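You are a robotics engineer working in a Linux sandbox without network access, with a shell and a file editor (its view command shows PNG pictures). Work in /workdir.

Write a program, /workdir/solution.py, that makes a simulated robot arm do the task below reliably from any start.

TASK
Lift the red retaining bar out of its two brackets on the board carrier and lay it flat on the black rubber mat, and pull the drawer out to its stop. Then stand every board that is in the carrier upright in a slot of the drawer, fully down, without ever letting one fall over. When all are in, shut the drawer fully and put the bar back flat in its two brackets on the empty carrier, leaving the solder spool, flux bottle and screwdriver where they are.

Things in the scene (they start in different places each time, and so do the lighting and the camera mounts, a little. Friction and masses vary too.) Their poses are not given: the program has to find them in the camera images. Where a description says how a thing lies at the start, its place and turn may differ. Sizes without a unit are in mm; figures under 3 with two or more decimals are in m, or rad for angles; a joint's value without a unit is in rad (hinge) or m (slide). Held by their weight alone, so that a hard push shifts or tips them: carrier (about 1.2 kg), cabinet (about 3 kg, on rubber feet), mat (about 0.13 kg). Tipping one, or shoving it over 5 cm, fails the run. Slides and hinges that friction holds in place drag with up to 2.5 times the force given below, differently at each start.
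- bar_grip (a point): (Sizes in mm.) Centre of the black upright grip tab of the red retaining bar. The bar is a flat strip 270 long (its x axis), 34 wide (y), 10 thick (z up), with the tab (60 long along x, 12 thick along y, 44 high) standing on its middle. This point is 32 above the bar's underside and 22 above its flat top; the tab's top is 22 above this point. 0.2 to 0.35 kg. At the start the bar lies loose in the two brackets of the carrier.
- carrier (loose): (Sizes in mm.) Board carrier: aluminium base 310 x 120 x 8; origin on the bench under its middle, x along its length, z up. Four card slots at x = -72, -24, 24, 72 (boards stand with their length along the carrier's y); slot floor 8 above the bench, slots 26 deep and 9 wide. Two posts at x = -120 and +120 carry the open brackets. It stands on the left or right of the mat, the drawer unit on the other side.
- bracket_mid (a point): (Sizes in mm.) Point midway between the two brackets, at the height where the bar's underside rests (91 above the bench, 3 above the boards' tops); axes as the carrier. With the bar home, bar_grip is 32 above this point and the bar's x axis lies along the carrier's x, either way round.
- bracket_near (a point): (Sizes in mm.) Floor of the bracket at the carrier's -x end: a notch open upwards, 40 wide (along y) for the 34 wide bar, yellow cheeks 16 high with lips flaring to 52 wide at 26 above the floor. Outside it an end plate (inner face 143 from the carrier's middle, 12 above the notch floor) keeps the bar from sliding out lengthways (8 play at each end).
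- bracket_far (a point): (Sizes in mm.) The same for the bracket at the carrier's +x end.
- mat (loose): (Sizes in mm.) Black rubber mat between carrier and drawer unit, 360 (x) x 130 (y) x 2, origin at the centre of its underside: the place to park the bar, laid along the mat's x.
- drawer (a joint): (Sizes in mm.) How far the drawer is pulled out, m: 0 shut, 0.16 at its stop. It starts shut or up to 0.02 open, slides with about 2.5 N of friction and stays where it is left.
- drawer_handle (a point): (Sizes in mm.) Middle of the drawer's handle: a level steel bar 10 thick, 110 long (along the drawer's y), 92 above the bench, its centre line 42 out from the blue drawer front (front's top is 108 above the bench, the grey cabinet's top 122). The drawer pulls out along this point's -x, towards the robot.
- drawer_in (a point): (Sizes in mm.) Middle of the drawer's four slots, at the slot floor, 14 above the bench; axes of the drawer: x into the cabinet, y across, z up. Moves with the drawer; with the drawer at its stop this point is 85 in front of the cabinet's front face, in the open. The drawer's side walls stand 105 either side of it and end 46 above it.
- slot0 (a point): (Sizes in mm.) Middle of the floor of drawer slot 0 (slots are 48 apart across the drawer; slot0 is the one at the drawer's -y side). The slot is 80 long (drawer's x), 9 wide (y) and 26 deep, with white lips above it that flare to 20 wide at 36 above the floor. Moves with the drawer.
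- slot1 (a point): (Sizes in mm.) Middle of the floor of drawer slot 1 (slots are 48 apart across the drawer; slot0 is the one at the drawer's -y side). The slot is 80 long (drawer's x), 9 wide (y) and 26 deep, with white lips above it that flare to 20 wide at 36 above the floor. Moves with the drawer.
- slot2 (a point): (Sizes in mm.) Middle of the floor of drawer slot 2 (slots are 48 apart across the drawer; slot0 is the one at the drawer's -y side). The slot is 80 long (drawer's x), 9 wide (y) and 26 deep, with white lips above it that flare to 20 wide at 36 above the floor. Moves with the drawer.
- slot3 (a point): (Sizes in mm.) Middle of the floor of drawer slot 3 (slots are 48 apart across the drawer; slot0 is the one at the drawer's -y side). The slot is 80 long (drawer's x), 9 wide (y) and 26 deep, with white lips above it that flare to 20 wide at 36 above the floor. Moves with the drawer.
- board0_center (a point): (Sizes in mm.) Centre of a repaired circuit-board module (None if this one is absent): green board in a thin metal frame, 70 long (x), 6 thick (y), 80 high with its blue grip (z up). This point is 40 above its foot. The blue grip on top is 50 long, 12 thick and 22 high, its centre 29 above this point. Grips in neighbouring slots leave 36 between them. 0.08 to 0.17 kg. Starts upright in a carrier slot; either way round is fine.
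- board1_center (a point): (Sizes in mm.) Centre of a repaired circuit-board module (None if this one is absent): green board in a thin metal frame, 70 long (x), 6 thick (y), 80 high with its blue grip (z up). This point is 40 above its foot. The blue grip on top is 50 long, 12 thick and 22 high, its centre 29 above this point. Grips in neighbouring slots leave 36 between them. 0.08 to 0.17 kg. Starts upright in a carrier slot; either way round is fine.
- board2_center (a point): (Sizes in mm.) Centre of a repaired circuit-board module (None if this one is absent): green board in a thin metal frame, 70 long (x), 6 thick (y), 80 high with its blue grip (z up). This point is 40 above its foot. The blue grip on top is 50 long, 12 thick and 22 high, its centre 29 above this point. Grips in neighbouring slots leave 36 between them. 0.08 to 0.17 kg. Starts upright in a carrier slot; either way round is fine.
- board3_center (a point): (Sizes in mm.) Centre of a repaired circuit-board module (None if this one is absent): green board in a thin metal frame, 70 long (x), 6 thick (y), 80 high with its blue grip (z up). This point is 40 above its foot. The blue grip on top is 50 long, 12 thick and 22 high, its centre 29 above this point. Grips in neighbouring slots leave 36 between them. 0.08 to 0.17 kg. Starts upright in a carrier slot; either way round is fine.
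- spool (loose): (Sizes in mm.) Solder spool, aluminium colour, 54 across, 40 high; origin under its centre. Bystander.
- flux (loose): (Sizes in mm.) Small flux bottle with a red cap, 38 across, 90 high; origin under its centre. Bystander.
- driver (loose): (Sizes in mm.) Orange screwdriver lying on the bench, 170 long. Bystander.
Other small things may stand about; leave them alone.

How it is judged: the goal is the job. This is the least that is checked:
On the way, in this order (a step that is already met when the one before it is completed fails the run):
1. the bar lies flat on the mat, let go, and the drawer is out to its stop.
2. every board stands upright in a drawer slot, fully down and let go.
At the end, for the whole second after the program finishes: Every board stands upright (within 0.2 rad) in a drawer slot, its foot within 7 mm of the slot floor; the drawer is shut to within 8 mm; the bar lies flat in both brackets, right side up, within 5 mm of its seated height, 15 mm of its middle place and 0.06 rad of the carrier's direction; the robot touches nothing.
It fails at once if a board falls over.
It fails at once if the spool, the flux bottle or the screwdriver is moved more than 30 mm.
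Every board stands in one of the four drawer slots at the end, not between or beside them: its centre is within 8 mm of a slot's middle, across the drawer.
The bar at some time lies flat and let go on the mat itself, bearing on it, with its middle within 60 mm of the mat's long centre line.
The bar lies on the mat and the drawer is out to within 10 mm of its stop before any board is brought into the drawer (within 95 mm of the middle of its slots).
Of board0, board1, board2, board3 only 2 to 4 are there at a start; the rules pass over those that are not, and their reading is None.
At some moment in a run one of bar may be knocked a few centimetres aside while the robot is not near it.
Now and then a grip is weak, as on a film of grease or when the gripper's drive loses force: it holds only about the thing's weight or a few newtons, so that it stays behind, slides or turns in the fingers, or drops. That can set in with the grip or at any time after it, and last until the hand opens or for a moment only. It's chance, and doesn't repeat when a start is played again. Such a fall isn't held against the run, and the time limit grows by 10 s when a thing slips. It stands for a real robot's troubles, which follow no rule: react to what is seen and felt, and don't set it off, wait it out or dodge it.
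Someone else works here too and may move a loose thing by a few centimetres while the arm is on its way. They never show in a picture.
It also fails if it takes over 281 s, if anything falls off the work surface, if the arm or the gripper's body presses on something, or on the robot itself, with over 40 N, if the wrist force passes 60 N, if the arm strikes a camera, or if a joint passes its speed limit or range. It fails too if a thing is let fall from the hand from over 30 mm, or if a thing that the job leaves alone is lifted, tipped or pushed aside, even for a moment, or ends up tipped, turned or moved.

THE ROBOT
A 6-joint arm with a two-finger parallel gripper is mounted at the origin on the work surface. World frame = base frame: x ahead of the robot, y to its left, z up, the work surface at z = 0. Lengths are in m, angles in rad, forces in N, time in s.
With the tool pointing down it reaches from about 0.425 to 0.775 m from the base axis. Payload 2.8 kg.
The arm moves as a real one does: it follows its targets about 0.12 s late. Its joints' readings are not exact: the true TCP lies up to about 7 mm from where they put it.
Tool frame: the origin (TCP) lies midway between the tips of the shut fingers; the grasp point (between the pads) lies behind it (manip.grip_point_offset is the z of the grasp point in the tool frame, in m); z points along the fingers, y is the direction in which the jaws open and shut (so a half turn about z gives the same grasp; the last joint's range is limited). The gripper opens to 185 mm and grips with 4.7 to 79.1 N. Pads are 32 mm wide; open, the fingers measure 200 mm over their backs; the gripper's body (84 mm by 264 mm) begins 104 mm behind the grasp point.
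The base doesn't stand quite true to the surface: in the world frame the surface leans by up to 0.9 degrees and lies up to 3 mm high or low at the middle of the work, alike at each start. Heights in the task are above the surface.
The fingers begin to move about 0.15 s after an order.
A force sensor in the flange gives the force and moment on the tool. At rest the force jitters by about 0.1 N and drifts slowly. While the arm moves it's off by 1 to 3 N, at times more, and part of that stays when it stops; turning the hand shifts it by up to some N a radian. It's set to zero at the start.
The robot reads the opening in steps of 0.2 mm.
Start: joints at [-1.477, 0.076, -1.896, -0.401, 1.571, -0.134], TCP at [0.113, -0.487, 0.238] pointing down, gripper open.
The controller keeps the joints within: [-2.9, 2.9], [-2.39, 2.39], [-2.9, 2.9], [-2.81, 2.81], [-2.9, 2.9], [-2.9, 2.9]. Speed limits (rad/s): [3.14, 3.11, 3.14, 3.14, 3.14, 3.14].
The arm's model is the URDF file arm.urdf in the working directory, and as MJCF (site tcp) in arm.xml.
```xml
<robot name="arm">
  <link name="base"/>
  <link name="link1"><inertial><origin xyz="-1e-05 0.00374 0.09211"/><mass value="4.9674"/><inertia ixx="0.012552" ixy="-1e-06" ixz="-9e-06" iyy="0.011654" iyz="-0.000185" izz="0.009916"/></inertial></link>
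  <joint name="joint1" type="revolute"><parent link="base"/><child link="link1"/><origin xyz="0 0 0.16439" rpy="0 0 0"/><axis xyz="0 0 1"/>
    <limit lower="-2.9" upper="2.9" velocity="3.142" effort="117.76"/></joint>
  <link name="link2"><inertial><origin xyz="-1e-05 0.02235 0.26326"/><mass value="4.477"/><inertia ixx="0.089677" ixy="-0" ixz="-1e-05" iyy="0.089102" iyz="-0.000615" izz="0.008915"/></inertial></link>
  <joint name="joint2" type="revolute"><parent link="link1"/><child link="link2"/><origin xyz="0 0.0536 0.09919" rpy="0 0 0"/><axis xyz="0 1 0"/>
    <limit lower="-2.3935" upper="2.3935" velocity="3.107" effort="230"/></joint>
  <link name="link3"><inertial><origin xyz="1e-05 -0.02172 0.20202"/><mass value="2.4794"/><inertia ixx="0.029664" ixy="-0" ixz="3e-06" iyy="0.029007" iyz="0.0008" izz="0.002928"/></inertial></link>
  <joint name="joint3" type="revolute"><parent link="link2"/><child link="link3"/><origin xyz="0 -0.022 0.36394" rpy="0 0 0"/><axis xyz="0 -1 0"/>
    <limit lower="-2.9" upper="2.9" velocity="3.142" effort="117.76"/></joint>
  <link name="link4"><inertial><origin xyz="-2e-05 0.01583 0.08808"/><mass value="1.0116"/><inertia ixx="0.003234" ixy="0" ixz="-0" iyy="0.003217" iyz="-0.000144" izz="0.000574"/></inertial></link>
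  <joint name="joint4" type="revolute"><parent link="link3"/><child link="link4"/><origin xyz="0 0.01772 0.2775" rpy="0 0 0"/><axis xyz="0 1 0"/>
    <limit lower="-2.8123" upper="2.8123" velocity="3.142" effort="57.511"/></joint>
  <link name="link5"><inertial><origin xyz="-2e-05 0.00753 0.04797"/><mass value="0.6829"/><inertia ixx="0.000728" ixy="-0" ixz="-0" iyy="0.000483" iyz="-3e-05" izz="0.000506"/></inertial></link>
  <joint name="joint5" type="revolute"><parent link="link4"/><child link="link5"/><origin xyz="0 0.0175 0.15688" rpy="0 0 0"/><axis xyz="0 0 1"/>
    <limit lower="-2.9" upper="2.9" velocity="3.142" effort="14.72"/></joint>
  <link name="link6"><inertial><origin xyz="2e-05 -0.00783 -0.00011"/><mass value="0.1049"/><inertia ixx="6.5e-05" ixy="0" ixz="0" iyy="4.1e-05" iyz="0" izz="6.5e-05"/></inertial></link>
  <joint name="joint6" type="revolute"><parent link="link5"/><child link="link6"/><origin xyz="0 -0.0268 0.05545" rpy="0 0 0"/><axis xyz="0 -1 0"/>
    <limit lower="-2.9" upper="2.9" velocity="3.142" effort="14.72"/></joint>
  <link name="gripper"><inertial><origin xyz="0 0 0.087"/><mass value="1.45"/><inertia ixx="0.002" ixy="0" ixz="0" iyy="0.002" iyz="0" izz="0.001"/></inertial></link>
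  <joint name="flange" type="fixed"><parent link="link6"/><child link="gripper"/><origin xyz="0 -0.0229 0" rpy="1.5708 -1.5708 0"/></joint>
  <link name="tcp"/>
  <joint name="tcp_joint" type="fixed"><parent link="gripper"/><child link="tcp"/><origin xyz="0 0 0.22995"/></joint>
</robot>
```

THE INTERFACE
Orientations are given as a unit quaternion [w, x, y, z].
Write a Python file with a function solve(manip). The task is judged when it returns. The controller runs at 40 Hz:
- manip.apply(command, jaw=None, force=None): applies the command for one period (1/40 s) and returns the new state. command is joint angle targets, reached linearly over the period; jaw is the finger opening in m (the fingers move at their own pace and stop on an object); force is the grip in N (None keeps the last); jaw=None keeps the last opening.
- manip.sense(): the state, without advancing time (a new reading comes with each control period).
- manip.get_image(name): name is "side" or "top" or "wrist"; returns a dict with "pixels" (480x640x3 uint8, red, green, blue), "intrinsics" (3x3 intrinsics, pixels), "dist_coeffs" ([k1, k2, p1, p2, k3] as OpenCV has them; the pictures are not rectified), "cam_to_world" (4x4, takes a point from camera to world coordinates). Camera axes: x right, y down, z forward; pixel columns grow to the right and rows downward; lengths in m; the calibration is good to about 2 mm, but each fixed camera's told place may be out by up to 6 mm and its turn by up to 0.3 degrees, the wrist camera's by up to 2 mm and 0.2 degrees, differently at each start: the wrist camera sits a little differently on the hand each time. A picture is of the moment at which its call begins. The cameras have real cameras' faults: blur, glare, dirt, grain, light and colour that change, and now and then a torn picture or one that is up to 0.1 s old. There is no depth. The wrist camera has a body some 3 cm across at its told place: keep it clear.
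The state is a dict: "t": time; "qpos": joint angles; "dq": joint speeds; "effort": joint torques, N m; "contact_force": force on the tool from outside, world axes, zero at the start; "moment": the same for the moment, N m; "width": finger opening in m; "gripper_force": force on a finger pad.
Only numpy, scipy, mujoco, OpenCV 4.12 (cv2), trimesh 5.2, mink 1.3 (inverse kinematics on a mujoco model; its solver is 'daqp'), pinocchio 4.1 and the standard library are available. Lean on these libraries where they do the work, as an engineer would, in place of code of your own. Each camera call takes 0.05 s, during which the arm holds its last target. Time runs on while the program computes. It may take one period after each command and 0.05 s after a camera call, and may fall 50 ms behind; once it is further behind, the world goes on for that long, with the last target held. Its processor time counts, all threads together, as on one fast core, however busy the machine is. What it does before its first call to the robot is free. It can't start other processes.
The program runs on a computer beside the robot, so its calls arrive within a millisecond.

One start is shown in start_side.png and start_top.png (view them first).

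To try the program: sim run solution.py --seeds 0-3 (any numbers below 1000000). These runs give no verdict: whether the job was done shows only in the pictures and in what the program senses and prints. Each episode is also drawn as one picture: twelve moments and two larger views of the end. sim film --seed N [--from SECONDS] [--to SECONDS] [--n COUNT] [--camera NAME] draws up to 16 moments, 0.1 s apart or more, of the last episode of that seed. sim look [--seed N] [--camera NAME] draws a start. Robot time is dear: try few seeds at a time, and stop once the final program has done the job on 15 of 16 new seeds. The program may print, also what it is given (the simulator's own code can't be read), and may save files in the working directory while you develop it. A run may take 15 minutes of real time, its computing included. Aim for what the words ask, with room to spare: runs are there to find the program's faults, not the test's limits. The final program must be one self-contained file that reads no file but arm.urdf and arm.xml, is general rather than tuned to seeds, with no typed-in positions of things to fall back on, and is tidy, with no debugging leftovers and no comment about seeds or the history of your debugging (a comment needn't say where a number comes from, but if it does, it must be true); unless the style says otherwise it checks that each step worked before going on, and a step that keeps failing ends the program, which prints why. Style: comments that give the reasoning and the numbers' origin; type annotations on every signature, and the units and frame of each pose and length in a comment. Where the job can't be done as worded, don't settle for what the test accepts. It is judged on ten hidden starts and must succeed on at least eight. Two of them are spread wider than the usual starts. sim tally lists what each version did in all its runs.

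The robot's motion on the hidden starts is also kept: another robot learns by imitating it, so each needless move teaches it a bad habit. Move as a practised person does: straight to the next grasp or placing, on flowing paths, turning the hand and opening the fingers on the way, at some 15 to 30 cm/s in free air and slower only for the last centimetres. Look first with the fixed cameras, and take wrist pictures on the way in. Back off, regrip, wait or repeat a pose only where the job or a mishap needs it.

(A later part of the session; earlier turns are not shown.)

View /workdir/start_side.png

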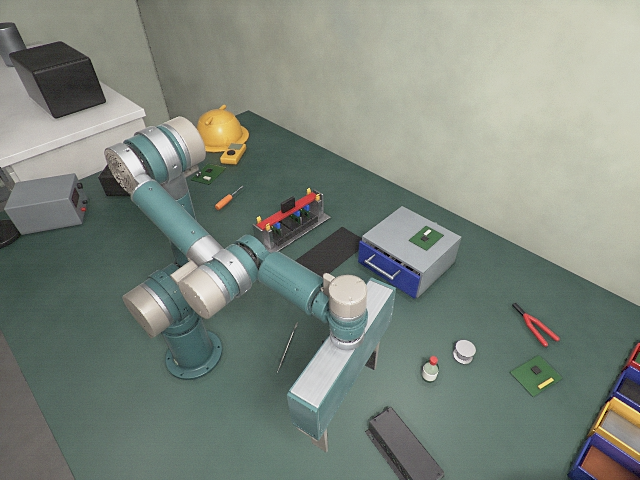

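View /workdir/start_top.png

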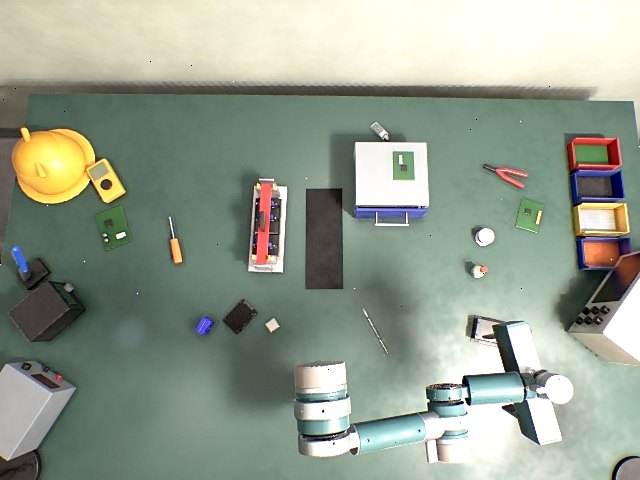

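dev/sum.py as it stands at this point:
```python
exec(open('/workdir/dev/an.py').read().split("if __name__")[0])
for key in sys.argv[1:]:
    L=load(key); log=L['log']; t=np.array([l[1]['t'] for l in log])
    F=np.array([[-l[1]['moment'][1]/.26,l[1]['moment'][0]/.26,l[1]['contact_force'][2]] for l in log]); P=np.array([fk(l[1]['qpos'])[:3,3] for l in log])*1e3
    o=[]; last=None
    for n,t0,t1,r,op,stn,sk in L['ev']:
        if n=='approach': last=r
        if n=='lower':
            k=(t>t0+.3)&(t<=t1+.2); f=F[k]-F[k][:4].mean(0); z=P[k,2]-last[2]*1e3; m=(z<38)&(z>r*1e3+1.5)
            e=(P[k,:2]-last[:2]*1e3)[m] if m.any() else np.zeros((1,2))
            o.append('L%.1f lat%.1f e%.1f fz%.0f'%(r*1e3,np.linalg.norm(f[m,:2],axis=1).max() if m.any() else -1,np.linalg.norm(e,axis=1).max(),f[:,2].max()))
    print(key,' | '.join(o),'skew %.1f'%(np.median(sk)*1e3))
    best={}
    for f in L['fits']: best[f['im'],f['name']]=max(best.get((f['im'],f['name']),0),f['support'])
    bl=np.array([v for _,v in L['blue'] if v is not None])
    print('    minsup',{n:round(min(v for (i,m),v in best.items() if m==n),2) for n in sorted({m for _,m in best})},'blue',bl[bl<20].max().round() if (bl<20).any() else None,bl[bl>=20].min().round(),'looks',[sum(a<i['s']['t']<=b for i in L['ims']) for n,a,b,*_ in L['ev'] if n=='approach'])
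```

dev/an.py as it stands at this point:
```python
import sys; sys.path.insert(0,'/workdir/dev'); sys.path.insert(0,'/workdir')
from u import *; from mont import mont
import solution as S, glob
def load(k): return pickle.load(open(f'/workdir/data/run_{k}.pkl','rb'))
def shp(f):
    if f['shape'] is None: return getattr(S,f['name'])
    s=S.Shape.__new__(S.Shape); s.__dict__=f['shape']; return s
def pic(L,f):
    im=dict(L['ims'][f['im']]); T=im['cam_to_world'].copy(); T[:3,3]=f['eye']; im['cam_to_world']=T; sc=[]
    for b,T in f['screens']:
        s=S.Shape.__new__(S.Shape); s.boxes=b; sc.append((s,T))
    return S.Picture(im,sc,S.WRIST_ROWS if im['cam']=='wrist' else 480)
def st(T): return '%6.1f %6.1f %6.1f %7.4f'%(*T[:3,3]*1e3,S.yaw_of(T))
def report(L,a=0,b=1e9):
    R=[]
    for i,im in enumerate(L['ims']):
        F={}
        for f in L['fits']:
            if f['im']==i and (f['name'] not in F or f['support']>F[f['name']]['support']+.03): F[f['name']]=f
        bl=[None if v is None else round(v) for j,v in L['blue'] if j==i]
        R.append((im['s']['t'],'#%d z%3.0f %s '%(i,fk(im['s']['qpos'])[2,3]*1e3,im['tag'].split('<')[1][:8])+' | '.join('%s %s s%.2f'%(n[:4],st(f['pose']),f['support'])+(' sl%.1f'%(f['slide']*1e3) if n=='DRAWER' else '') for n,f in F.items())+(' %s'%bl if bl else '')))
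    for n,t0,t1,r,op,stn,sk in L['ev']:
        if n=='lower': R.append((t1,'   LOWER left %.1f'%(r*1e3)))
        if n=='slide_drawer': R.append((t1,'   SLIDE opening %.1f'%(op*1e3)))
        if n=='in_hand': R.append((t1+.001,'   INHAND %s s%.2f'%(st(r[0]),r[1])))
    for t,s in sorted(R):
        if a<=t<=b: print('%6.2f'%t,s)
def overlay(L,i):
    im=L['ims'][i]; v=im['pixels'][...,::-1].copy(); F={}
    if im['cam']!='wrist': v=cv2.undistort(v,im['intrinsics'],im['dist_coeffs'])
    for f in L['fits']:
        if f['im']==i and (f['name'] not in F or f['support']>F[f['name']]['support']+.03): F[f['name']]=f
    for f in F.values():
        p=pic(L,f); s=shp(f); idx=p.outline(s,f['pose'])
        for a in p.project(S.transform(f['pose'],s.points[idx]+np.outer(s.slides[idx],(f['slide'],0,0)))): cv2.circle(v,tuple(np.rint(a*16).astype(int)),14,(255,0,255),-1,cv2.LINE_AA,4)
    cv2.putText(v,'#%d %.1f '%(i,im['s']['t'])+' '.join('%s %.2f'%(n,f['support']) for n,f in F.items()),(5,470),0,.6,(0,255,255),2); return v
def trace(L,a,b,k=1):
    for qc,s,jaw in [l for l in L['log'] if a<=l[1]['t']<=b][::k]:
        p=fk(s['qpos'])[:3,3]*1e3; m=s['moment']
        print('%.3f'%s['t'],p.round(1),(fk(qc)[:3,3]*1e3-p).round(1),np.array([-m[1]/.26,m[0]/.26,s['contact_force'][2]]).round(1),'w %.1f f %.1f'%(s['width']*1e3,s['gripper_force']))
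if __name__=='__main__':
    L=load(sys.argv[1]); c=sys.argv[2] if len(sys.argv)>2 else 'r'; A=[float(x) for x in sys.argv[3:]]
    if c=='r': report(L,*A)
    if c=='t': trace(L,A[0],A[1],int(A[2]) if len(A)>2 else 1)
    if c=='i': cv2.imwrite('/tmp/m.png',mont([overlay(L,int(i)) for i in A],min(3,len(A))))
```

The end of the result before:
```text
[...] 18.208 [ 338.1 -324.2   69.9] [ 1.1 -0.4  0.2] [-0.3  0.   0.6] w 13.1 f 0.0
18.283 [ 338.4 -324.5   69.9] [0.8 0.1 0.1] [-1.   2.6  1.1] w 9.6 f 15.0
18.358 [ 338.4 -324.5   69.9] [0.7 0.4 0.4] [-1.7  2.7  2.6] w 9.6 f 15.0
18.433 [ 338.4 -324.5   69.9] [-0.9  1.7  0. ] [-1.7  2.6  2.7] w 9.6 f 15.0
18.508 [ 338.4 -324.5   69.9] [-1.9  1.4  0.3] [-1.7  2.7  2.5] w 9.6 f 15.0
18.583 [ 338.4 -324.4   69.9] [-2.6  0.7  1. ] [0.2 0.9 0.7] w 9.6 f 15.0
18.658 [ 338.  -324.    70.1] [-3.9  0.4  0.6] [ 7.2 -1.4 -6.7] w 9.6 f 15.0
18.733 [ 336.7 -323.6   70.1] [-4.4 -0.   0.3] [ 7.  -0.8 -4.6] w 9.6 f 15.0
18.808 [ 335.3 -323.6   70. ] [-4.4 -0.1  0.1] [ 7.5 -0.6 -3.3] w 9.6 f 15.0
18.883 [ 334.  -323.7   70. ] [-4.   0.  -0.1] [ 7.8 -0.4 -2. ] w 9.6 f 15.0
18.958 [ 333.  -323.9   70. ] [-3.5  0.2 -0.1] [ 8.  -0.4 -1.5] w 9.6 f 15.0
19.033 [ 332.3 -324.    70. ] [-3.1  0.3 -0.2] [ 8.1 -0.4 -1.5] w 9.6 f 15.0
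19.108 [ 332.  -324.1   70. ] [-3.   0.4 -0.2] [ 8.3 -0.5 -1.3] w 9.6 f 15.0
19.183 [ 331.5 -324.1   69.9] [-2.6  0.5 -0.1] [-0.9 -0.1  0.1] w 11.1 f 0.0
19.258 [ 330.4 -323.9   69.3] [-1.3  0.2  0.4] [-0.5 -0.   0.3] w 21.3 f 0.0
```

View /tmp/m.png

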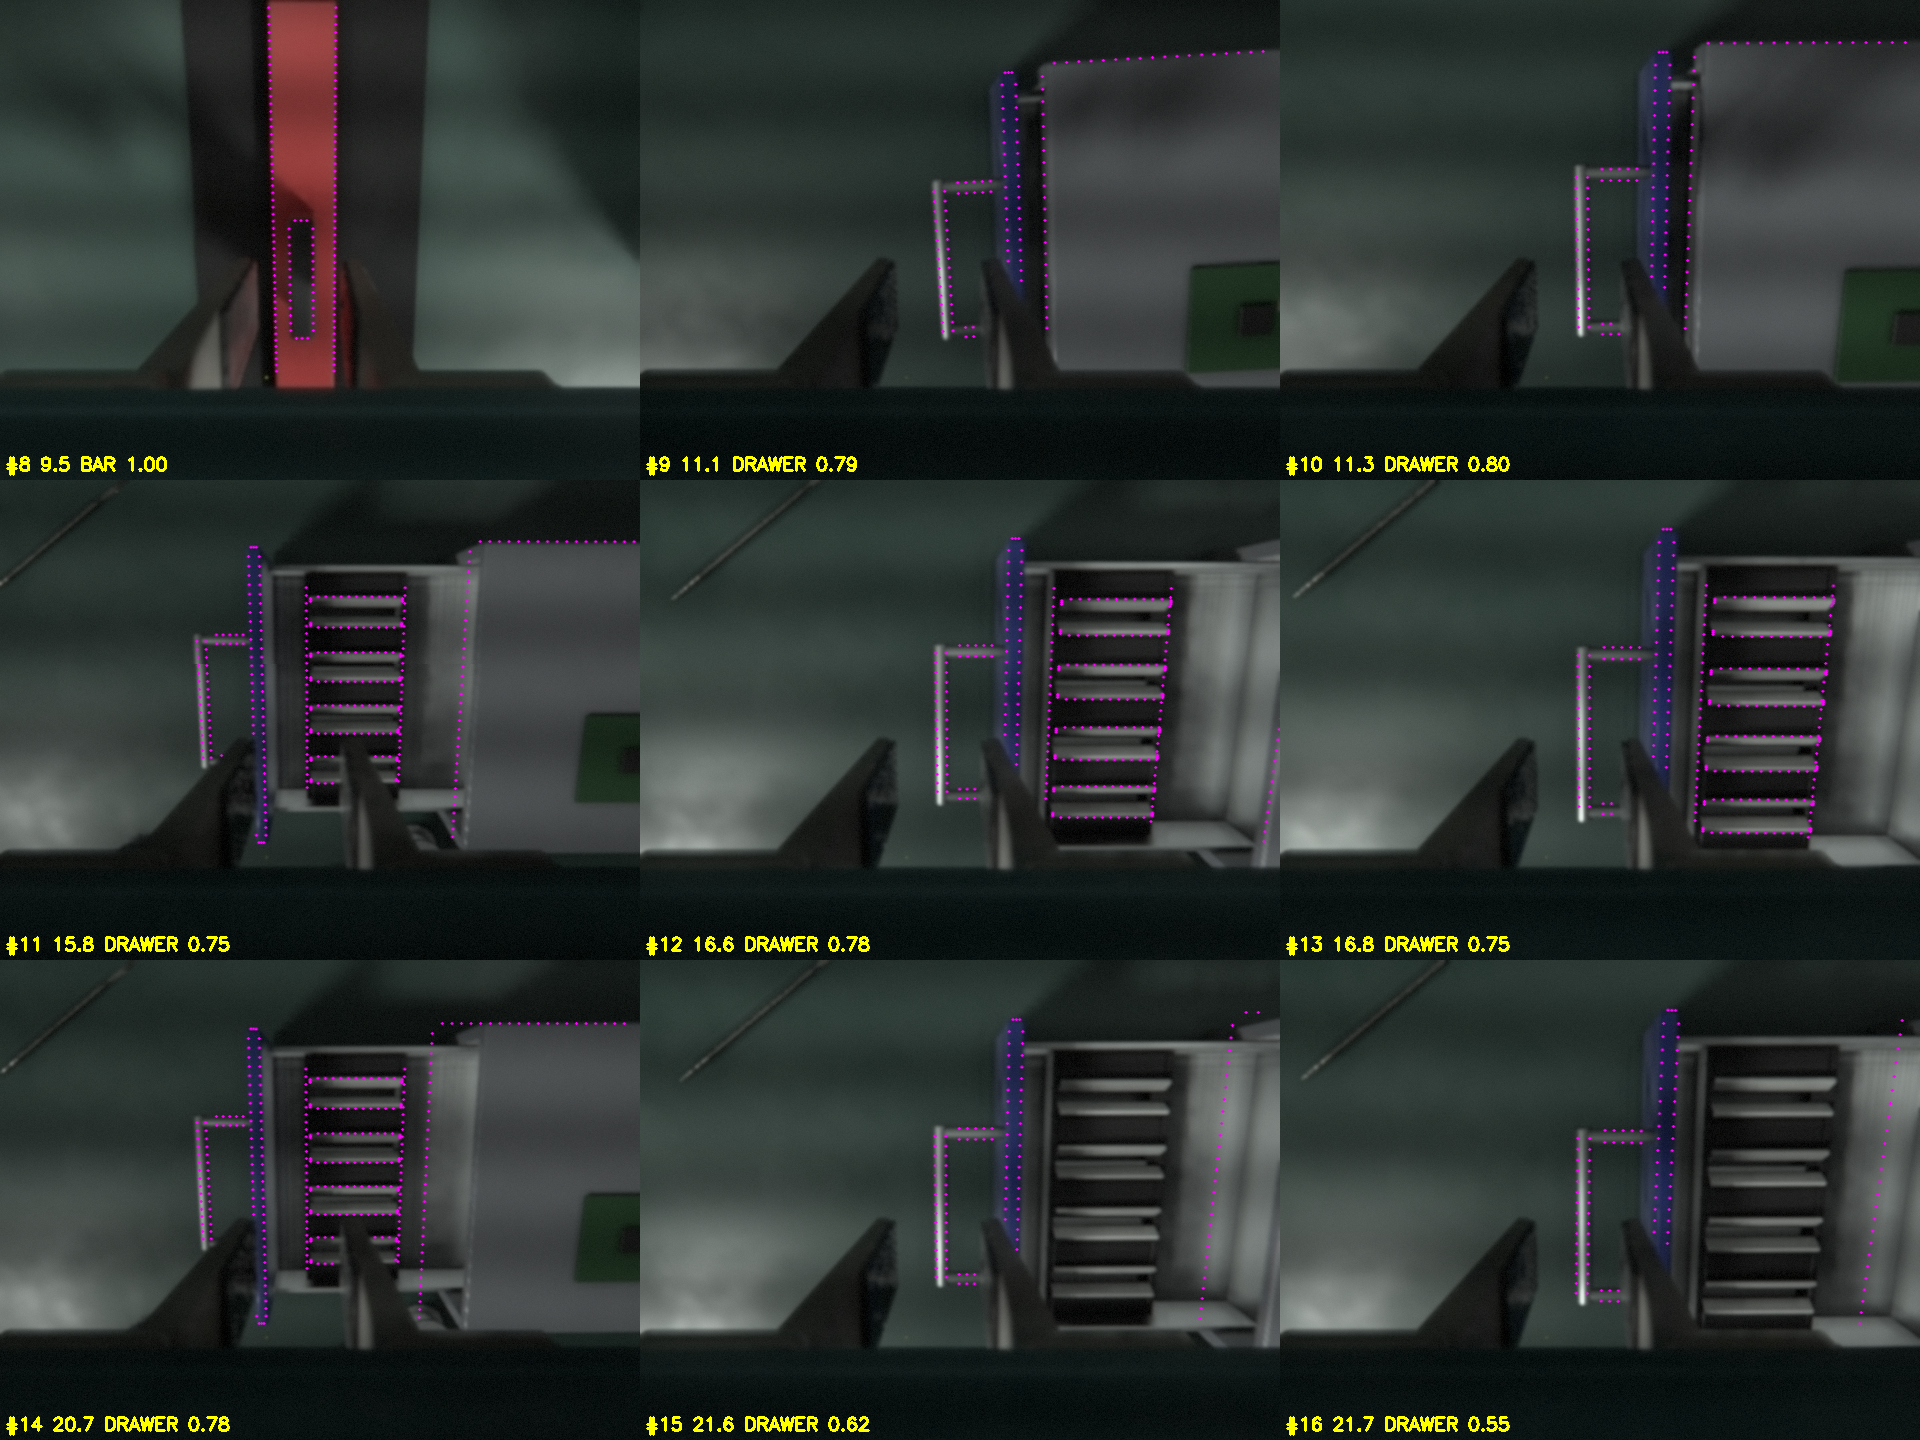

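```bash
cd /workdir; cat > /tmp/id.py <<'E'
exec(open('/workdir/dev/an.py').read().split("if __name__")[0])
from scipy.signal import lfilter
from scipy.optimize import least_squares
def grav(q):
    d_.qpos[:]=q; d_.qvel[:]=0; mujoco.mj_forward(m,d_); return d_.qfrc_bias.copy()
for key in (2364031,2288482,2258530):
  L=load(key); log=L['log']
  t=np.array([l[1]['t'] for l in log]); qc=np.array([l[0] for l in log]); q=np.array([l[1]['qpos'] for l in log]); dq=np.array([l[1]['dq'] for l in log]); ef=np.array([l[1]['effort'] for l in log])-np.array([grav(x) for x in q])
  h=.005; T=np.arange(t[0],t[-1],h)
  kt=np.c_[t-.025+1e-6,t].ravel(); 
  for j in (0,1,2,3):
    kv=np.c_[np.r_[qc[0,j],qc[:-1,j]],qc[:,j]].ravel(); C=np.interp(T,kt,kv); Q=np.interp(T,t,q[:,j])
    def res(p,out=False):
        a=np.exp(-h/max(p[1],1e-4)); c=np.interp(T-p[0],T,C); c=lfilter([1-a],[1,-a],c-c[0])+c[0]; v=np.gradient(c,h); e=c-Q
        b=np.exp(-h/p[2]); I=lfilter([h],[1,-b],e)
        X=np.c_[np.interp(t,T,c)-q[:,j],np.interp(t,T,v),-dq[:,j],np.interp(t,T,I),np.interp(t,T,np.gradient(v,h)),np.ones(len(t))]
        w=np.linalg.lstsq(X,ef[:,j],rcond=None)[0]
        return w if out else X@w-ef[:,j]
    r=least_squares(res,[.05,.03,5],bounds=([0,0,.1],[.2,.2,1000]),x_scale=[.01,.01,5],diff_step=.02)
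    ddq=np.gradient(dq[:,j],t); k=abs(dq[:,j])>.02; X=np.c_[ddq,np.sign(dq[:,j]),dq[:,j],np.ones(len(t))]; w=np.linalg.lstsq(X[k],ef[k,j],rcond=None)[0]
    print(key,j,r.x.round(3),res(r.x,True).round(1),'rms %.2f of %.2f'%(r.fun.std(),ef[:,j].std()),'plant',w.round(2),(X[k]@w-ef[k,j]).std().round(2))
E
python /tmp/id.py
```

```text
2364031 0 [0.048 0.036 3.78 ] [259.1  99.3  99.5 182.4   1.3  -0.1] rms 2.40 of 5.62 plant [ 3.5   5.5   2.07 -0.3 ] 0.59
2364031 1 [ 0.044  0.038 18.309] [714.5 138.5 124.9 214.8   0.7  -4.1] rms 4.87 of 11.90 plant [ 8.01  9.75  8.69 -0.28] 1.14
2364031 2 [0.01  0.003 0.855] [827.1 -15.6  54.4 104.1   3.7  -1. ] rms 3.38 of 7.31 plant [2.84 6.33 6.3  0.27] 0.81
2364031 3 [0.    0.063 1.409] [425.9  -4.1  15.  153.2   0.1  -0.1] rms 1.17 of 2.79 plant [ 0.12  2.69  0.87 -0.15] 0.46
2288482 0 [   0.049    0.066 1000.   ] [942.8  85.3  80.2 205.    2.    3.3] rms 2.67 of 5.44 plant [ 3.44  4.5   4.17 -0.37] 0.59
2288482 1 [ 0.045  0.047 12.879] [844.2 153.7 138.  210.3   1.1  -4.2] rms 5.15 of 12.37 plant [ 7.82  9.8   8.5  -0.23] 1.29
2288482 2 [0.051 0.082 1.16 ] [538.9  49.3  21.9 451.3   1.2   0.3] rms 3.42 of 7.56 plant [2.74 6.26 6.23 0.25] 1.06
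2288482 3 [0.047 0.027 0.584] [315.3  10.1  19.7 200.3   0.1   0. ] rms 1.26 of 2.86 plant [ 0.15  2.63  1.07 -0.14] 0.53
2258530 0 [0.053 0.048 0.851] [763.7  14.8  21.  476.7   3.7  -0.4] rms 2.24 of 5.49 plant [ 3.13  5.45  2.28 -0.31] 0.71
2258530 1 [0.045 0.034 0.81 ] [946.6 131.  143.6 572.5   0.7  -1.5] rms 4.94 of 12.43 plant [ 7.7   9.58  8.72 -0.28] 1.25
2258530 2 [0.051 0.073 6.269] [984.   40.1  19.4 259.1   1.    2.9] rms 3.04 of 7.54 plant [2.86 6.39 5.75 0.39] 0.93
2258530 3 [0.    0.069 0.818] [379.1  -3.2  12.5 158.1   0.1   0.4] rms 1.15 of 2.81 plant [ 0.14  2.52  1.33 -0.17] 0.52
```

```bash
cd /workdir; cat > dev/servo.py <<'E'
exec(open('/workdir/dev/an.py').read().split("if __name__")[0])
import multiprocessing as mp
h=.005
def prep(key,j,t1):
    log=[l for l in load(key)['log'] if l[1]['t']<t1]
    t=np.array([l[1]['t'] for l in log]); qc=np.array([l[0][j] for l in log]); q=np.array([l[1]['qpos'][j] for l in log])
    T=np.arange(t[0],t[-1],h); C=np.interp(T,np.c_[t-.025+1e-6,t].ravel(),np.c_[np.r_[qc[0],qc[:-1]],qc].ravel())
    return t,q,T,C
def sim(P,T,C,q0,J,Fc,b):
    d,tau,kp,kd,ki,al,fs,leak=P.T; n=len(P); q=np.full(n,q0); v=np.zeros(n); I=np.zeros(n); c=q.copy(); out=np.zeros((len(T),n))
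    di=(d/h); i0=di.astype(int); fr=di-i0; a=1-np.exp(-h/tau)
    for k in range(len(T)):
        u=C[np.maximum(k-i0,0)]*(1-fr)+C[np.maximum(k-i0-1,0)]*fr; dc=a*(u-c); c=c+dc; e=c-q; I=I*(1-h*leak)+e*h
        den=J/h+kd+b+kp*h; f=J*v/h+kp*e+kd*al*dc/h+ki*I
        v=np.sign(f)*np.maximum(abs(f)-Fc*fs,0)/den; q=q+v*h; out[k]=q
    return out
PL={0:(3.4,5.3,2.5),1:(7.9,9.7,8.6),2:(2.8,6.3,6.2),3:(.4,2.6,1.),5:(.1,.5,.2)}
def fit(j):
    D=[prep(2364031,j,40),prep(2258530,j,30)]; J=PL[j][0]
    mu=np.log([.06,.05,J*500,J*40,J*600,.6,1,.05]); cov=np.diag([.4,.5,.7,.7,.8,.6,.2,1.])**2; rng=np.random.default_rng(j)
    for it in range(22):
        X=rng.multivariate_normal(mu,cov,160); cost=0
        for t,q,T,C in D:
            o=sim(np.exp(X),T,C,q[0],*PL[j]); r=o[np.minimum(np.rint((t-t[0])/h).astype(int),len(T)-1)]-q[:,None]; cost=cost+np.abs(r).mean(0)/2
        el=X[np.argsort(cost)[:24]]; cov=.4*cov+.6*((el-mu).T@(el-mu)/len(el)); mu=el.mean(0)
    return j,np.exp(mu),np.nanmin(cost)*1e3
if __name__=='__main__':
    R=mp.Pool(4).map(fit,[0,1,2,3]); [print(*r) for r in R]; pickle.dump(R,open('/workdir/data/servo.pkl','wb'))
E
time python dev/servo.py
```

```text
0 [    0.0699     0.0548  9893.1072   110.3902 12443.9789     1.7333     5.0031     0.0282] 1.2162111371082882
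1 [   0.047     0.0662 5367.0359  246.4659 4423.8284    0.8311    1.4451    0.7069] 2.0087662140869527
2 [   0.0354    0.0904 1577.0544   61.2811 2414.9361    1.0935    0.763     0.0835] 1.392332938186189
3 [  0.0323   0.0826 811.716   21.8808 797.6116   0.9407   0.9422   0.2172] 1.4117445676706877

real	0m13.860s
user	0m49.170s
sys	0m0.430s
```

```bash
cd /workdir; python - <<'E'
s=open('dev/servo.py').read()
s=s.replace("cost=cost+np.abs(r).mean(0)/2","sp=np.convolve(abs(np.gradient(q,t)),np.ones(5)/5,'same'); w=(.02<np.convolve(sp,np.ones(40)/4,'same'))/(1+(sp/.1)**2); cost=cost+w@np.abs(r)/w.sum()/2").replace("range(22)","range(45)").replace("[.4,.5,.7,.7,.8,.6,.2,1.]","[.4,.5,.5,.6,.7,.5,.05,1.]")
s=s.replace("return j,np.exp(mu)","print(j,np.c_[t,(r[:,np.argmin(cost)]*1e3),np.gradient(q,t)][200:330:6].T.round(2)) if j==0 else 0\n    return j,np.exp(mu)")
open('dev/servo.py','w').write(s)
E
time python dev/servo.py; python - <<'E'
exec(open('/workdir/dev/an.py').read().split("if __name__")[0])
for key in (2364031,2258530,2288482):
  log=load(key)['log']; t=np.array([l[1]['t'] for l in log]); qc=np.array([l[0] for l in log]); q=np.array([l[1]['qpos'] for l in log]); dq=np.array([l[1]['dq'] for l in log])
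  k=abs(dq[:,5])>.3; lag=(qc-q)[:,5]/dq[:,5]; print([round(float(np.median(lag[k&(t>a)&(t<a+5)])),3) for a in range(0,45,5) if (k&(t>a)&(t<a+5)).any()])
E
```

```text
0 [[ 5.32  5.48  5.62  5.82  6.02  6.18  6.32  6.48  6.62  6.78  6.92  7.08  7.22  7.38  7.52  7.68  7.82  8.02  8.18  8.32  8.48  8.62]
 [ 2.46  2.35  2.25  2.8   3.35  3.35  3.69  4.23  4.53  2.67  1.87  1.88  0.72 -0.05 -0.03 -0.04 -0.32 -1.98 -1.9  -2.4  -2.83 -2.1 ]
 [ 0.45  0.42  0.32  0.04  0.01  0.02  0.02  0.02  0.01  0.01  0.    0.    0.02  0.    0.   -0.   -0.    0.    0.05  0.25  0.34  0.38]]
0 [   0.0411    0.0875 1390.4013  175.4323 3164.4897    1.0724    0.8105    0.0149] 0.9918040535064686
1 [   0.0438    0.0825 2569.4953  145.0225 5384.1618    0.9965    0.6372    0.4566] 1.24627110677309
2 [   0.0177    0.1122  942.9305   32.7941 2200.0421    0.944     0.4076    0.2481] 1.213743569212341
3 [   0.0443    0.0719 5320.276    79.9359 5560.0799    0.8383    6.336     0.2817] 1.0087124259178613
[0.113, 0.112, 0.114, 0.114, 0.12, 0.121, 0.115, 0.123]
[0.116, 0.114, 0.113, 0.118, 0.115, 0.115, 0.114, 0.113, 0.114]
[0.116, 0.113, 0.112, 0.113, 0.112, 0.115, 0.113, 0.114]

real	0m30.738s
user	1m53.119s
sys	0m0.401s
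```

```bash
cd /workdir; cat > dev/trk.py <<'E'
exec(open('/workdir/dev/an.py').read().split("if __name__")[0])
def stats(keys):
    G=[];U=[];I=[];W=[]
    for key in keys:
        L=load(key); log=L['log']; t=np.array([l[1]['t'] for l in log]); P=np.array([fk(l[1]['qpos'])[:3,3] for l in log])*1e3
        for n,t0,t1,r,op,stn,sk in L['ev']:
            if n in('home_in','approach'): g=r; y=np.array([-np.sin(g[3]),np.cos(g[3])]); x=np.array([y[1],-y[0]])
            if n=='grasp':
                p=P[np.searchsorted(t,t1)-1]; G.append([(p[:2]-g[:2]*1e3)@y,(p[:2]-g[:2]*1e3)@x])
                k=(t>t1)&(t<t1+.9)&(P[:,2]<p[2]+26)
                if P[k,2].max()>p[2]+20: U.append(np.linalg.norm(P[k,:2]-p[:2],axis=1).max())
            if n=='lower':
                z=P[:,2]-g[2]*1e3; k=(t>t0)&(t<t1)&(z<32)&(z>20)
                if k.any() and g[2]>.05: e=(P[k,:2]-g[:2]*1e3).mean(0); I.append([e@y,e@x])
    f=lambda a:'rms %s max %s'%(np.sqrt((np.array(a)**2).mean(0)).round(2),abs(np.array(a)).max(0).round(1))
    print('grasp',f(G),'| lift',f(U),'| mouth',f(I))
if __name__=='__main__':
    for a in sys.argv[1:]: stats(a.split(','))
E
python dev/trk.py 2364031 2188933,2303217,2433513,2199488,2288482,2560144 2156924,2508469,2292584,2556982,2258530
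cat > dev/ins.py <<'E'
exec(open('/workdir/dev/an.py').read().split("if __name__")[0])
for key in sys.argv[1:]:
    L=load(key); log=L['log']; t=np.array([l[1]['t'] for l in log]); F=np.array([[-l[1]['moment'][1]/.26,l[1]['moment'][0]/.26] for l in log]); P=np.array([fk(l[1]['qpos'])[:3,3] for l in log])*1e3
    for n,t0,t1,r,op,stn,sk in L['ev']:
        if n in('home_in','approach'): g=r; y=np.array([-np.sin(g[3]),np.cos(g[3])])
        if n=='lower' and .05<g[2]<.1:
            i=next(i for i,im in enumerate(L['ims']) if im['s']['t']>t1); fb=[f for f in L['fits'] if f['im']==i and f['name']=='BOARD']
            if not fb: continue
            fd=max([f for f in L['fits'] if f['im']==max(f['im'] for f in L['fits'] if f['name']=='DRAWER' and f['im']<i)],key=lambda f:f['support']); p=pic(L,fb[0]); p.screens+=[(S.BOARD,fb[0]['pose'])]
            f=S.refine(p,S.drawer_shape(.16),S.levelled(fd['pose']),S.LOOSE); loc=S.transform(np.linalg.inv(fd['pose']),g[:3]); m=(0,min(S.SLOTS,key=lambda s:abs(s-loc[1]*1e3))*1e-3,.04)
            k=(t>t0+.3)&(t<=t1-.1); fy=(F[k]-F[k][:4].mean(0))@y; z=P[k,2]-g[2]*1e3; j=abs(fy).argmax(); mk=np.argmin(abs(z-26))
            print(key,'slot %3d'%(m[1]*1e3),'near-far y %.1f z %.1f yaw %.3f'%((S.transform(f.pose,m)-S.transform(fd['pose'],m))[:2]@y*1e3,(f.pose[2,3]-g[2]+.076)*1e3,S.yaw_of(f.pose)-g[3]),'left %.1f'%(r*1e3),'track %.1f'%((P[k][mk,:2]-g[:2]*1e3)@y),'Fy %.1f at z %.0f'%(fy[j],z[j]),'tilt %.3f'%(fd['pose'][:2,2]@y),'skews',np.round(np.array(sk[1:])*1e3,1))
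E
python dev/ins.py 2303217 2560144 2156924 2508469 2292584 2556982 2258530
```

```text
grasp rms [0.25 0.14] max [0.6 0.2] | lift rms 3.37 max 3.6 | mouth rms [0.42 0.52] max [0.8 1. ]
grasp rms [0.19 0.28] max [0.5 1. ] | lift rms 1.53 max 2.6 | mouth rms [0.59 0.44] max [1.6 0.7]
grasp rms [0.7  1.02] max [1.5 1.8] | lift rms 3.25 max 4.2 | mouth rms [0.51 1.02] max [1.2 1.6]
2303217 slot -72 near-far y 0.4 z -1.0 yaw -0.002 left -3.6 track 0.0 Fy 1.0 at z 2 tilt 0.000 skews [0.]
2303217 slot -24 near-far y 0.1 z -1.9 yaw 0.001 left -4.0 track -0.2 Fy -0.1 at z 56 tilt -0.000 skews [ 0. -0.]
2303217 slot  24 near-far y 0.2 z 0.9 yaw 0.003 left 0.4 track -0.2 Fy -0.1 at z 52 tilt -0.000 skews [ 0.  -0.  -0.1]
2560144 slot -72 near-far y -0.0 z 1.0 yaw -0.002 left -1.5 track -0.9 Fy 3.6 at z 24 tilt 0.000 skews [0.4]
2560144 slot -24 near-far y -0.1 z 0.3 yaw -0.000 left -0.7 track 0.1 Fy -0.1 at z 54 tilt -0.001 skews [0.4 0.3]
2560144 slot  24 near-far y -0.1 z 0.1 yaw 0.002 left 0.5 track -0.2 Fy 0.1 at z 60 tilt -0.001 skews [0.4 0.3 0.1]
2156924 slot  72 near-far y 0.4 z 0.0 yaw 0.003 left 0.8 track 0.3 Fy -0.2 at z 9 tilt -0.001 skews [0.6]
2156924 slot  24 near-far y 0.4 z 0.1 yaw 0.002 left 1.6 track -0.2 Fy -0.1 at z 42 tilt -0.000 skews [0.6 0.7]
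2156924 slot -24 near-far y 0.2 z 0.3 yaw 0.004 left -0.3 track 0.7 Fy -0.1 at z 27 tilt -0.001 skews [0.6 0.7 0.8]
2156924 slot -72 near-far y 0.0 z -0.9 yaw 0.001 left -1.9 track 0.5 Fy -0.1 at z 8 tilt -0.000 skews [0.6 0.7 0.8 0.8]
2508469 slot -72 near-far y 0.5 z -0.8 yaw -0.002 left -2.5 track -0.6 Fy 6.1 at z 4 tilt 0.000 skews [1.2]
2508469 slot -24 near-far y 0.2 z 0.1 yaw 0.001 left -7.9 track 0.0 Fy 0.8 at z -6 tilt -0.000 skews [1.2 1.1]
2508469 slot  24 near-far y 0.3 z -0.0 yaw 0.002 left -0.2 track -0.2 Fy 0.1 at z 62 tilt -0.000 skews [1.2 1.1 1.1]
2508469 slot  72 near-far y 0.5 z -0.0 yaw 0.003 left 2.7 track 0.7 Fy 0.2 at z 35 tilt -0.001 skews [1.2 1.1 1.1 1. ]
2292584 slot  72 near-far y 0.3 z 0.1 yaw 0.002 left 2.0 track -0.5 Fy 0.9 at z 9 tilt -0.001 skews [-0.7]
2292584 slot  24 near-far y 0.4 z 0.6 yaw 0.000 left 1.7 track 0.0 Fy 0.1 at z 50 tilt -0.001 skews [-0.7 -0.7]
2292584 slot -24 near-far y 0.1 z 0.1 yaw 0.004 left -3.9 track 1.2 Fy 0.6 at z -0 tilt -0.001 skews [-0.7 -0.7 -0.7]
2292584 slot -72 near-far y -0.0 z -0.7 yaw 0.001 left -3.4 track 0.2 Fy 2.2 at z -1 tilt -0.000 skews [-0.7 -0.7 -0.7 -0.8]
2556982 slot -72 near-far y -0.1 z -0.4 yaw -0.001 left -3.4 track -0.1 Fy 4.6 at z 4 tilt -0.000 skews [2.]
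2556982 slot -24 near-far y -0.2 z 0.1 yaw 0.001 left -0.5 track 0.1 Fy 0.1 at z 39 tilt -0.001 skews [2.  1.8]
2556982 slot  24 near-far y -0.1 z 0.4 yaw 0.005 left 2.2 track -0.5 Fy -0.1 at z 48 tilt -0.000 skews [2.  1.8 1.6]
2258530 slot -72 near-far y 0.4 z -0.5 yaw -0.002 left -1.8 track -0.6 Fy 2.7 at z 4 tilt 0.000 skews [-0.6]
2258530 slot -24 near-far y 0.3 z -0.3 yaw 0.002 left -4.1 track -0.2 Fy 0.9 at z -2 tilt -0.001 skews [-0.6 -0.5]
```

```bash
cd /workdir; cat > dev/dr.py <<'E'
exec(open('/workdir/dev/an.py').read().split("if __name__")[0])
for key in sys.argv[1:]:
    L=load(key); log=L['log']; t=np.array([l[1]['t'] for l in log]); F=np.array([[-l[1]['moment'][1]/.26,l[1]['moment'][0]/.26,l[1]['contact_force'][2]] for l in log]); P=np.array([fk(l[1]['qpos'])[:3,3] for l in log])*1e3
    top=[f for f in L['fits'] if f['name']=='DRAWER'][0]; o='%s top %.1f '%(key,10+top['slide']*1e3)
    for n,t0,t1,r,op,stn,sk in L['ev']:
        if n=='grasp' and abs(log[np.searchsorted(t,t1)-1][1]['width']-.0096)<.001:
            e=next((e for e in L['ev'] if e[0]=='slide_drawer' and e[2]>t1),None)
            if e is None: continue
            k=(t>=t1)&(t<=e[2]+.1); d=P[k][-1,:2]-P[k][0,:2]; u=d/np.linalg.norm(d); f=-(F[k,:2]-F[np.searchsorted(t,t1)-25,:2])@u; s=(P[k,:2]-P[k][0,:2])@u
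            mid=(s>40)&(s<120)
            if mid.any(): o+='| travel %.1f (op %.1f) drag %.1f peak %.1f fz %.1f %s '%(s.max(),160-s.max(),np.median(f[mid]),f[s>125].max(),np.median(F[k,2][mid]),e[3])
    print(o)
E
python dev/dr.py 2364031 2188933 2303217 2433513 2199488 2288482 2560144 2156924 2508469 2292584 2556982 2258530 2384824; python dev/an.py 2508469 r 4 9;  python dev/an.py 2508469 r 26 36; python dev/an.py 2508469 t 32 34.8 6; python dev/an.py 2156924 r 8 20;python dev/an.py 2508469 t 61.8 64.5 4
```

```text
2364031 top 7.0 | travel 155.6 (op 4.4) drag 3.7 peak 6.7 fz 1.4 None | travel 162.3 (op -2.3) drag 4.0 peak 11.8 fz 1.2 None 
2188933 top 14.4 | travel 142.4 (op 17.6) drag 5.3 peak 11.6 fz 2.7 None | travel 159.3 (op 0.7) drag 5.3 peak 19.3 fz 1.9 None 
2303217 top 9.7 | travel 154.4 (op 5.6) drag 3.7 peak 9.0 fz 2.0 None | travel 161.3 (op -1.3) drag 3.9 peak 13.2 fz 1.9 None 
2433513 top 12.1 | travel 148.8 (op 11.2) drag 5.9 peak 9.4 fz 3.6 None | travel 159.8 (op 0.2) drag 5.9 peak 13.6 fz 1.5 None 
2199488 top 18.7 | travel 144.1 (op 15.9) drag 5.0 peak 7.7 fz 1.4 None | travel 160.9 (op -0.9) drag 5.0 peak 11.5 fz 2.6 None 
2288482 top 3.4 | travel 155.5 (op 4.5) drag 3.9 peak 11.3 fz 1.9 None | travel 159.1 (op 0.9) drag 3.7 peak 19.1 fz 2.9 None 
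2560144 top 10.6 | travel 151.9 (op 8.1) drag 3.8 peak 9.0 fz 1.9 None | travel 161.4 (op -1.4) drag 3.9 peak 16.0 fz 1.7 None 
2156924 top 2.6 | travel 158.7 (op 1.3) drag 2.9 peak 10.1 fz 2.3 True | travel 161.3 (op -1.3) drag 3.1 peak 18.6 fz -1.4 True 
2508469 top 8.1 | travel 156.0 (op 4.0) drag 4.9 peak 10.0 fz 2.9 True | travel 161.0 (op -1.0) drag 5.1 peak 16.4 fz 0.6 True 
2292584 top 0.6 | travel 160.3 (op -0.3) drag 3.8 peak 8.3 fz -1.0 True | travel 161.0 (op -1.0) drag 3.8 peak 12.2 fz 1.2 True 
2556982 top 3.8 | travel 160.0 (op 0.0) drag 5.0 peak 10.6 fz 4.3 True | travel 160.9 (op -0.9) drag 5.1 peak 18.5 fz 0.4 True 
2258530 top 2.5 | travel 158.2 (op 1.8) drag 3.8 peak 9.1 fz 2.5 True | travel 161.0 (op -1.0) drag 3.8 peak 18.4 fz -2.8 True 
  5.53 #5 z173 approach MAT  684.9  -52.2   -7.9 -0.2996 s0.75
  5.70 #6 z144 approach MAT  684.2  -54.6   -4.2 -0.2781 s1.00
  5.88 #7 z124 approach MAT  684.4  -54.0   -5.3 -0.2839 s0.98
  6.05 #8 z121 approach MAT  619.8  -36.1   -3.9 -0.2740 s1.00
  6.22 #9 z115 approach MAT  619.0  -35.7   -4.0 -0.2752 s1.00
  6.40 #10 z 97 approach MAT  617.7  -35.5   -4.9 -0.2757 s1.00
  6.58 #11 z 91 approach MAT  616.8  -35.6   -5.7 -0.2755 s0.97
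  6.75 #12 z 84 approach MAT  616.8  -35.8   -5.7 -0.2750 s1.00
  7.47    LOWER left 3.6
  8.22 #13 z 60 shown BAR  618.6  -34.6   -2.4 -0.2758 s1.00
 27.23 #26 z 60 in_hand BOAR  461.0 -344.7   -1.6 -1.4923 s1.00
 27.23    INHAND   -2.0   -0.1  -61.7  0.0000 s1.00
 27.73 #27 z 72 in_hand BOAR  460.9 -341.6    9.0 -1.4910 s1.00
 27.73    INHAND   -2.0   -0.0  -62.8 -0.0000 s1.00
 30.68 #28 z210 approach DRAW  538.6  262.1   -2.4 -0.0373 s0.90 sl1.6
 30.85 #29 z185 approach DRAW  538.9  262.1   -2.5 -0.0423 s0.87 sl1.2
 33.00    LOWER left -7.9
 33.33 #30 z 66 shown BOAR  537.8  236.7   11.6 -0.0423 s1.00
32.000 [539.5 238.1  84.4] [ 0.4 -0.6 -4.8] [ 0.1  0.1 -1.4] w 11.9 f 20.0
32.150 [539.4 238.1  78.2] [ 0.7 -0.6 -2.1] [-0.   0.  -1.7] w 11.9 f 20.0
32.300 [539.8 238.2  75.4] [ 0.4 -0.7 -1.6] [-0.  -0.  -0.8] w 11.9 f 20.0
32.450 [540.1 238.3  73.5] [ 0.1 -0.8 -1.9] [-0.   0.  -1.1] w 11.9 f 20.0
32.600 [540.5 238.3  71.8] [-0.4 -0.9 -2.4] [ 0.1 -0.5  2. ] w 11.9 f 20.0
32.750 [540.1 238.2  69.3] [-0.2 -0.9 -2. ] [0.1 0.7 2.2] w 11.9 f 20.0
32.900 [539.7 237.8  67. ] [ 0.1 -0.5 -0.8] [0.  0.7 1.9] w 11.9 f 20.0
33.050 [539.8 237.5  66.2] [1.1 0.5 0.8] [0.1 1.  1.9] w 11.9 f 20.0
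33.200 [539.7 237.5  66. ] [1.9 1.1 1.6] [0.  0.2 0.6] w 16.1 f 0.0
33.400 [540.5 237.7  66.4] [0.6 1.1 3.1] [0.1 0.1 0.3] w 37.2 f 0.0
33.550 [539.2 237.3  67.7] [ 1.5  1.5 16.4] [ 0.   0.  -1.1] w 38.0 f 0.0
33.700 [539.1 237.3  86.9] [ 1.9  1.6 25.8] [ 0.  0. -1.] w 38.0 f 0.0
33.850 [540.4 237.2 117.5] [ 0.1 -8.  23.8] [ 0.1  0.4 -0.4] w 38.0 f 0.0
34.000 [539.6 222.9 144.9] [ -3.5 -27.1  12.5] [-0.1  0.5  0.9] w 38.0 f 0.0
34.150 [539.5 188.  162.7] [ -5.3 -32.8   3.9] [0.  0.1 1.6] w 38.0 f 0.0
34.300 [537.1 146.3 170.3] [ -4.8 -32.6   2.2] [-0.1 -0.   0.1] w 38.0 f 0.0
34.450 [535.1 104.4 175.7] [ -4.8 -32.4   1.1] [-0.  -0.   0.7] w 38.0 f 0.0
34.600 [533.   62.5 179.7] [ -4.9 -32.2   0.3] [ 0.1 -0.  -0.4] w 38.0 f 0.0
34.750 [530.9  20.4 182.6] [ -4.9 -32.   -0.3] [-0.1  0.   1.3] w 38.0 f 0.0
  9.25    LOWER left -2.6
 10.05 #7 z 67 shown BAR  503.4  106.7   -0.6  0.1504 s0.99
 11.50 #8 z194 approach DRAW  614.1 -117.6   -5.7  0.1018 s0.81 sl0.9
 11.68 #9 z177 approach DRAW  614.1 -117.3   -6.7  0.0983 s0.75 sl0.1
 14.78    SLIDE opening 160.0
 15.10 #10 z 73 run BAR  440.8  122.8   -0.5  0.1555 s1.00 | MAT  504.0   99.1   -0.9  0.1455 s0.97
 16.88 #11 z149 approach BAR  439.2  126.7   -0.1  0.1562 s1.00
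 17.05 #12 z122 approach BAR  438.9  126.7   -0.9  0.1517 s1.00
 18.48 #13 z 28 in_hand BAR  439.2  127.6   -3.3  0.1545 s1.00
 18.48    INHAND    0.3    0.6  -31.0  0.0029 s1.00
 18.95 #14 z 39 in_hand BAR  438.7  127.5    8.9  0.1535 s1.00
 18.95    INHAND    0.4    0.6  -29.6  0.0019 s1.00
61.800 [644.3   8.9  25.7] [-1.5 -1.   0.4] [1.3 3.6 1.7] w 11.9 f 24.9
61.900 [644.    8.6  25.7] [-2.4 -0.5  1.5] [2.5 2.6 2.1] w 11.9 f 24.9
62.000 [642.5   8.2  26.2] [1.8 0.1 8. ] [ 0.4  0.  -3.4] w 11.9 f 24.9
62.100 [640.9   8.2  29.6] [ 3.8  0.6 11.2] [-0.1 -0.  -4.1] w 11.9 f 24.9
62.200 [641.5   8.2  36.7] [ 4.2  0.9 12.7] [-0.2  0.1 -4.1] w 11.9 f 24.9
62.350 [646.2   7.7  47.2] [ -5.7   0.2 -12.5] [-0.1 -0.3 -2.1] w 11.9 f 24.9
62.450 [643.5   8.   40.3] [-3.5  0.5 -7.8] [-0.2  0.1 -3.2] w 11.9 f 24.9
62.550 [640.7   8.1  34.2] [ 3.2  0.7 -3.4] [-0.6  0.1 -4.1] w 11.9 f 24.9
62.650 [641.3   8.   30.1] [ 3.6  1.1 -2.5] [-0.1  0.  -3.5] w 11.9 f 24.9
62.750 [642.    7.9  26.1] [ 2.8  1.5 -0. ] [-0.7  0.1 -3.1] w 11.9 f 24.9
62.850 [643.7   7.8  25.9] [-2.3  0.2  0.1] [-0.5 -0.1 -3.4] w 11.9 f 24.9
62.950 [643.8   7.7  25.9] [-2.7  0.4  0. ] [0.  0.4 0.5] w 13.3 f 0.0
63.050 [642.3   7.9  25.1] [-1.3  0.3  0.8] [-0.1  0.   0.3] w 27.7 f 0.0
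63.150 [641.7   7.9  25.2] [0.6 0.2 1.6] [-0.1  0.1  0.1] w 36.8 f 0.0
63.250 [642.    7.9  26. ] [0.8 0.2 4.6] [-0.   0.  -0.3] w 37.8 f 0.0
63.350 [640.5   8.   28.1] [ 2.5  0.3 14.4] [-0.1 -0.  -2.2] w 38.0 f 0.0
63.500 [642.    7.9  46.8] [ 1.9  1.3 14.3] [ 0.1 -0.2 -0.4] w 38.0 f 0.0
63.650 [644.9   8.1  63.7] [-0.9 -0.3 -0.4] [ 0.1 -0.   1.5] w 38.0 f 0.0
63.750 [645.1   8.   64.9] [-3.1 -0.4 -6. ] [-0.1 -0.  -1. ] w 38.0 f 0.0
63.850 [644.5   8.1  63.5] [-2.9 -0.6 -9.2] [-0.1  0.   0.1] w 38.0 f 0.0
63.950 [643.5   8.2  57.9] [ -1.9  -1.  -10.2] [-0.   0.1  0.5] w 38.0 f 0.0
64.050 [642.2   8.3  49.8] [-0.3 -1.4 -8.7] [-0.1  0.   0.2] w 38.0 f 0.0
64.150 [641.8   8.3  41.9] [ 0.6 -1.7 -7.6] [-0.1  0.   1. ] w 38.0 f 0.0
64.250 [642.3   8.2  34.8] [ 0.7 -1.9 -6.5] [-0.   0.   0.4] w 38.0 f 0.0
64.350 [642.7   7.5  28.6] [ 0.9 -1.4 -3.4] [-0.   0.  -0.4] w 38.0 f 0.0
64.450 [642.9   6.8  24.8] [ 2.8 -0.8  1.3] [-0.  -0.  -0.5] w 38.0 f 0.0
Traceback (most recent call last):
  File "/workdir/dev/dr.py", line 11, in <module>
    if mid.any(): o+='| travel %.1f (op %.1f) drag %.1f peak %.1f fz %.1f %s '%(s.max(),160-s.max(),np.median(f[mid]),f[s>125].max(),np.median(F[k,2][mid]),e[3])
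                                                                                                                      ~~~~~~~~~~~~^^
ValueError: zero-size array to reduction operation maximum which has no identity
```

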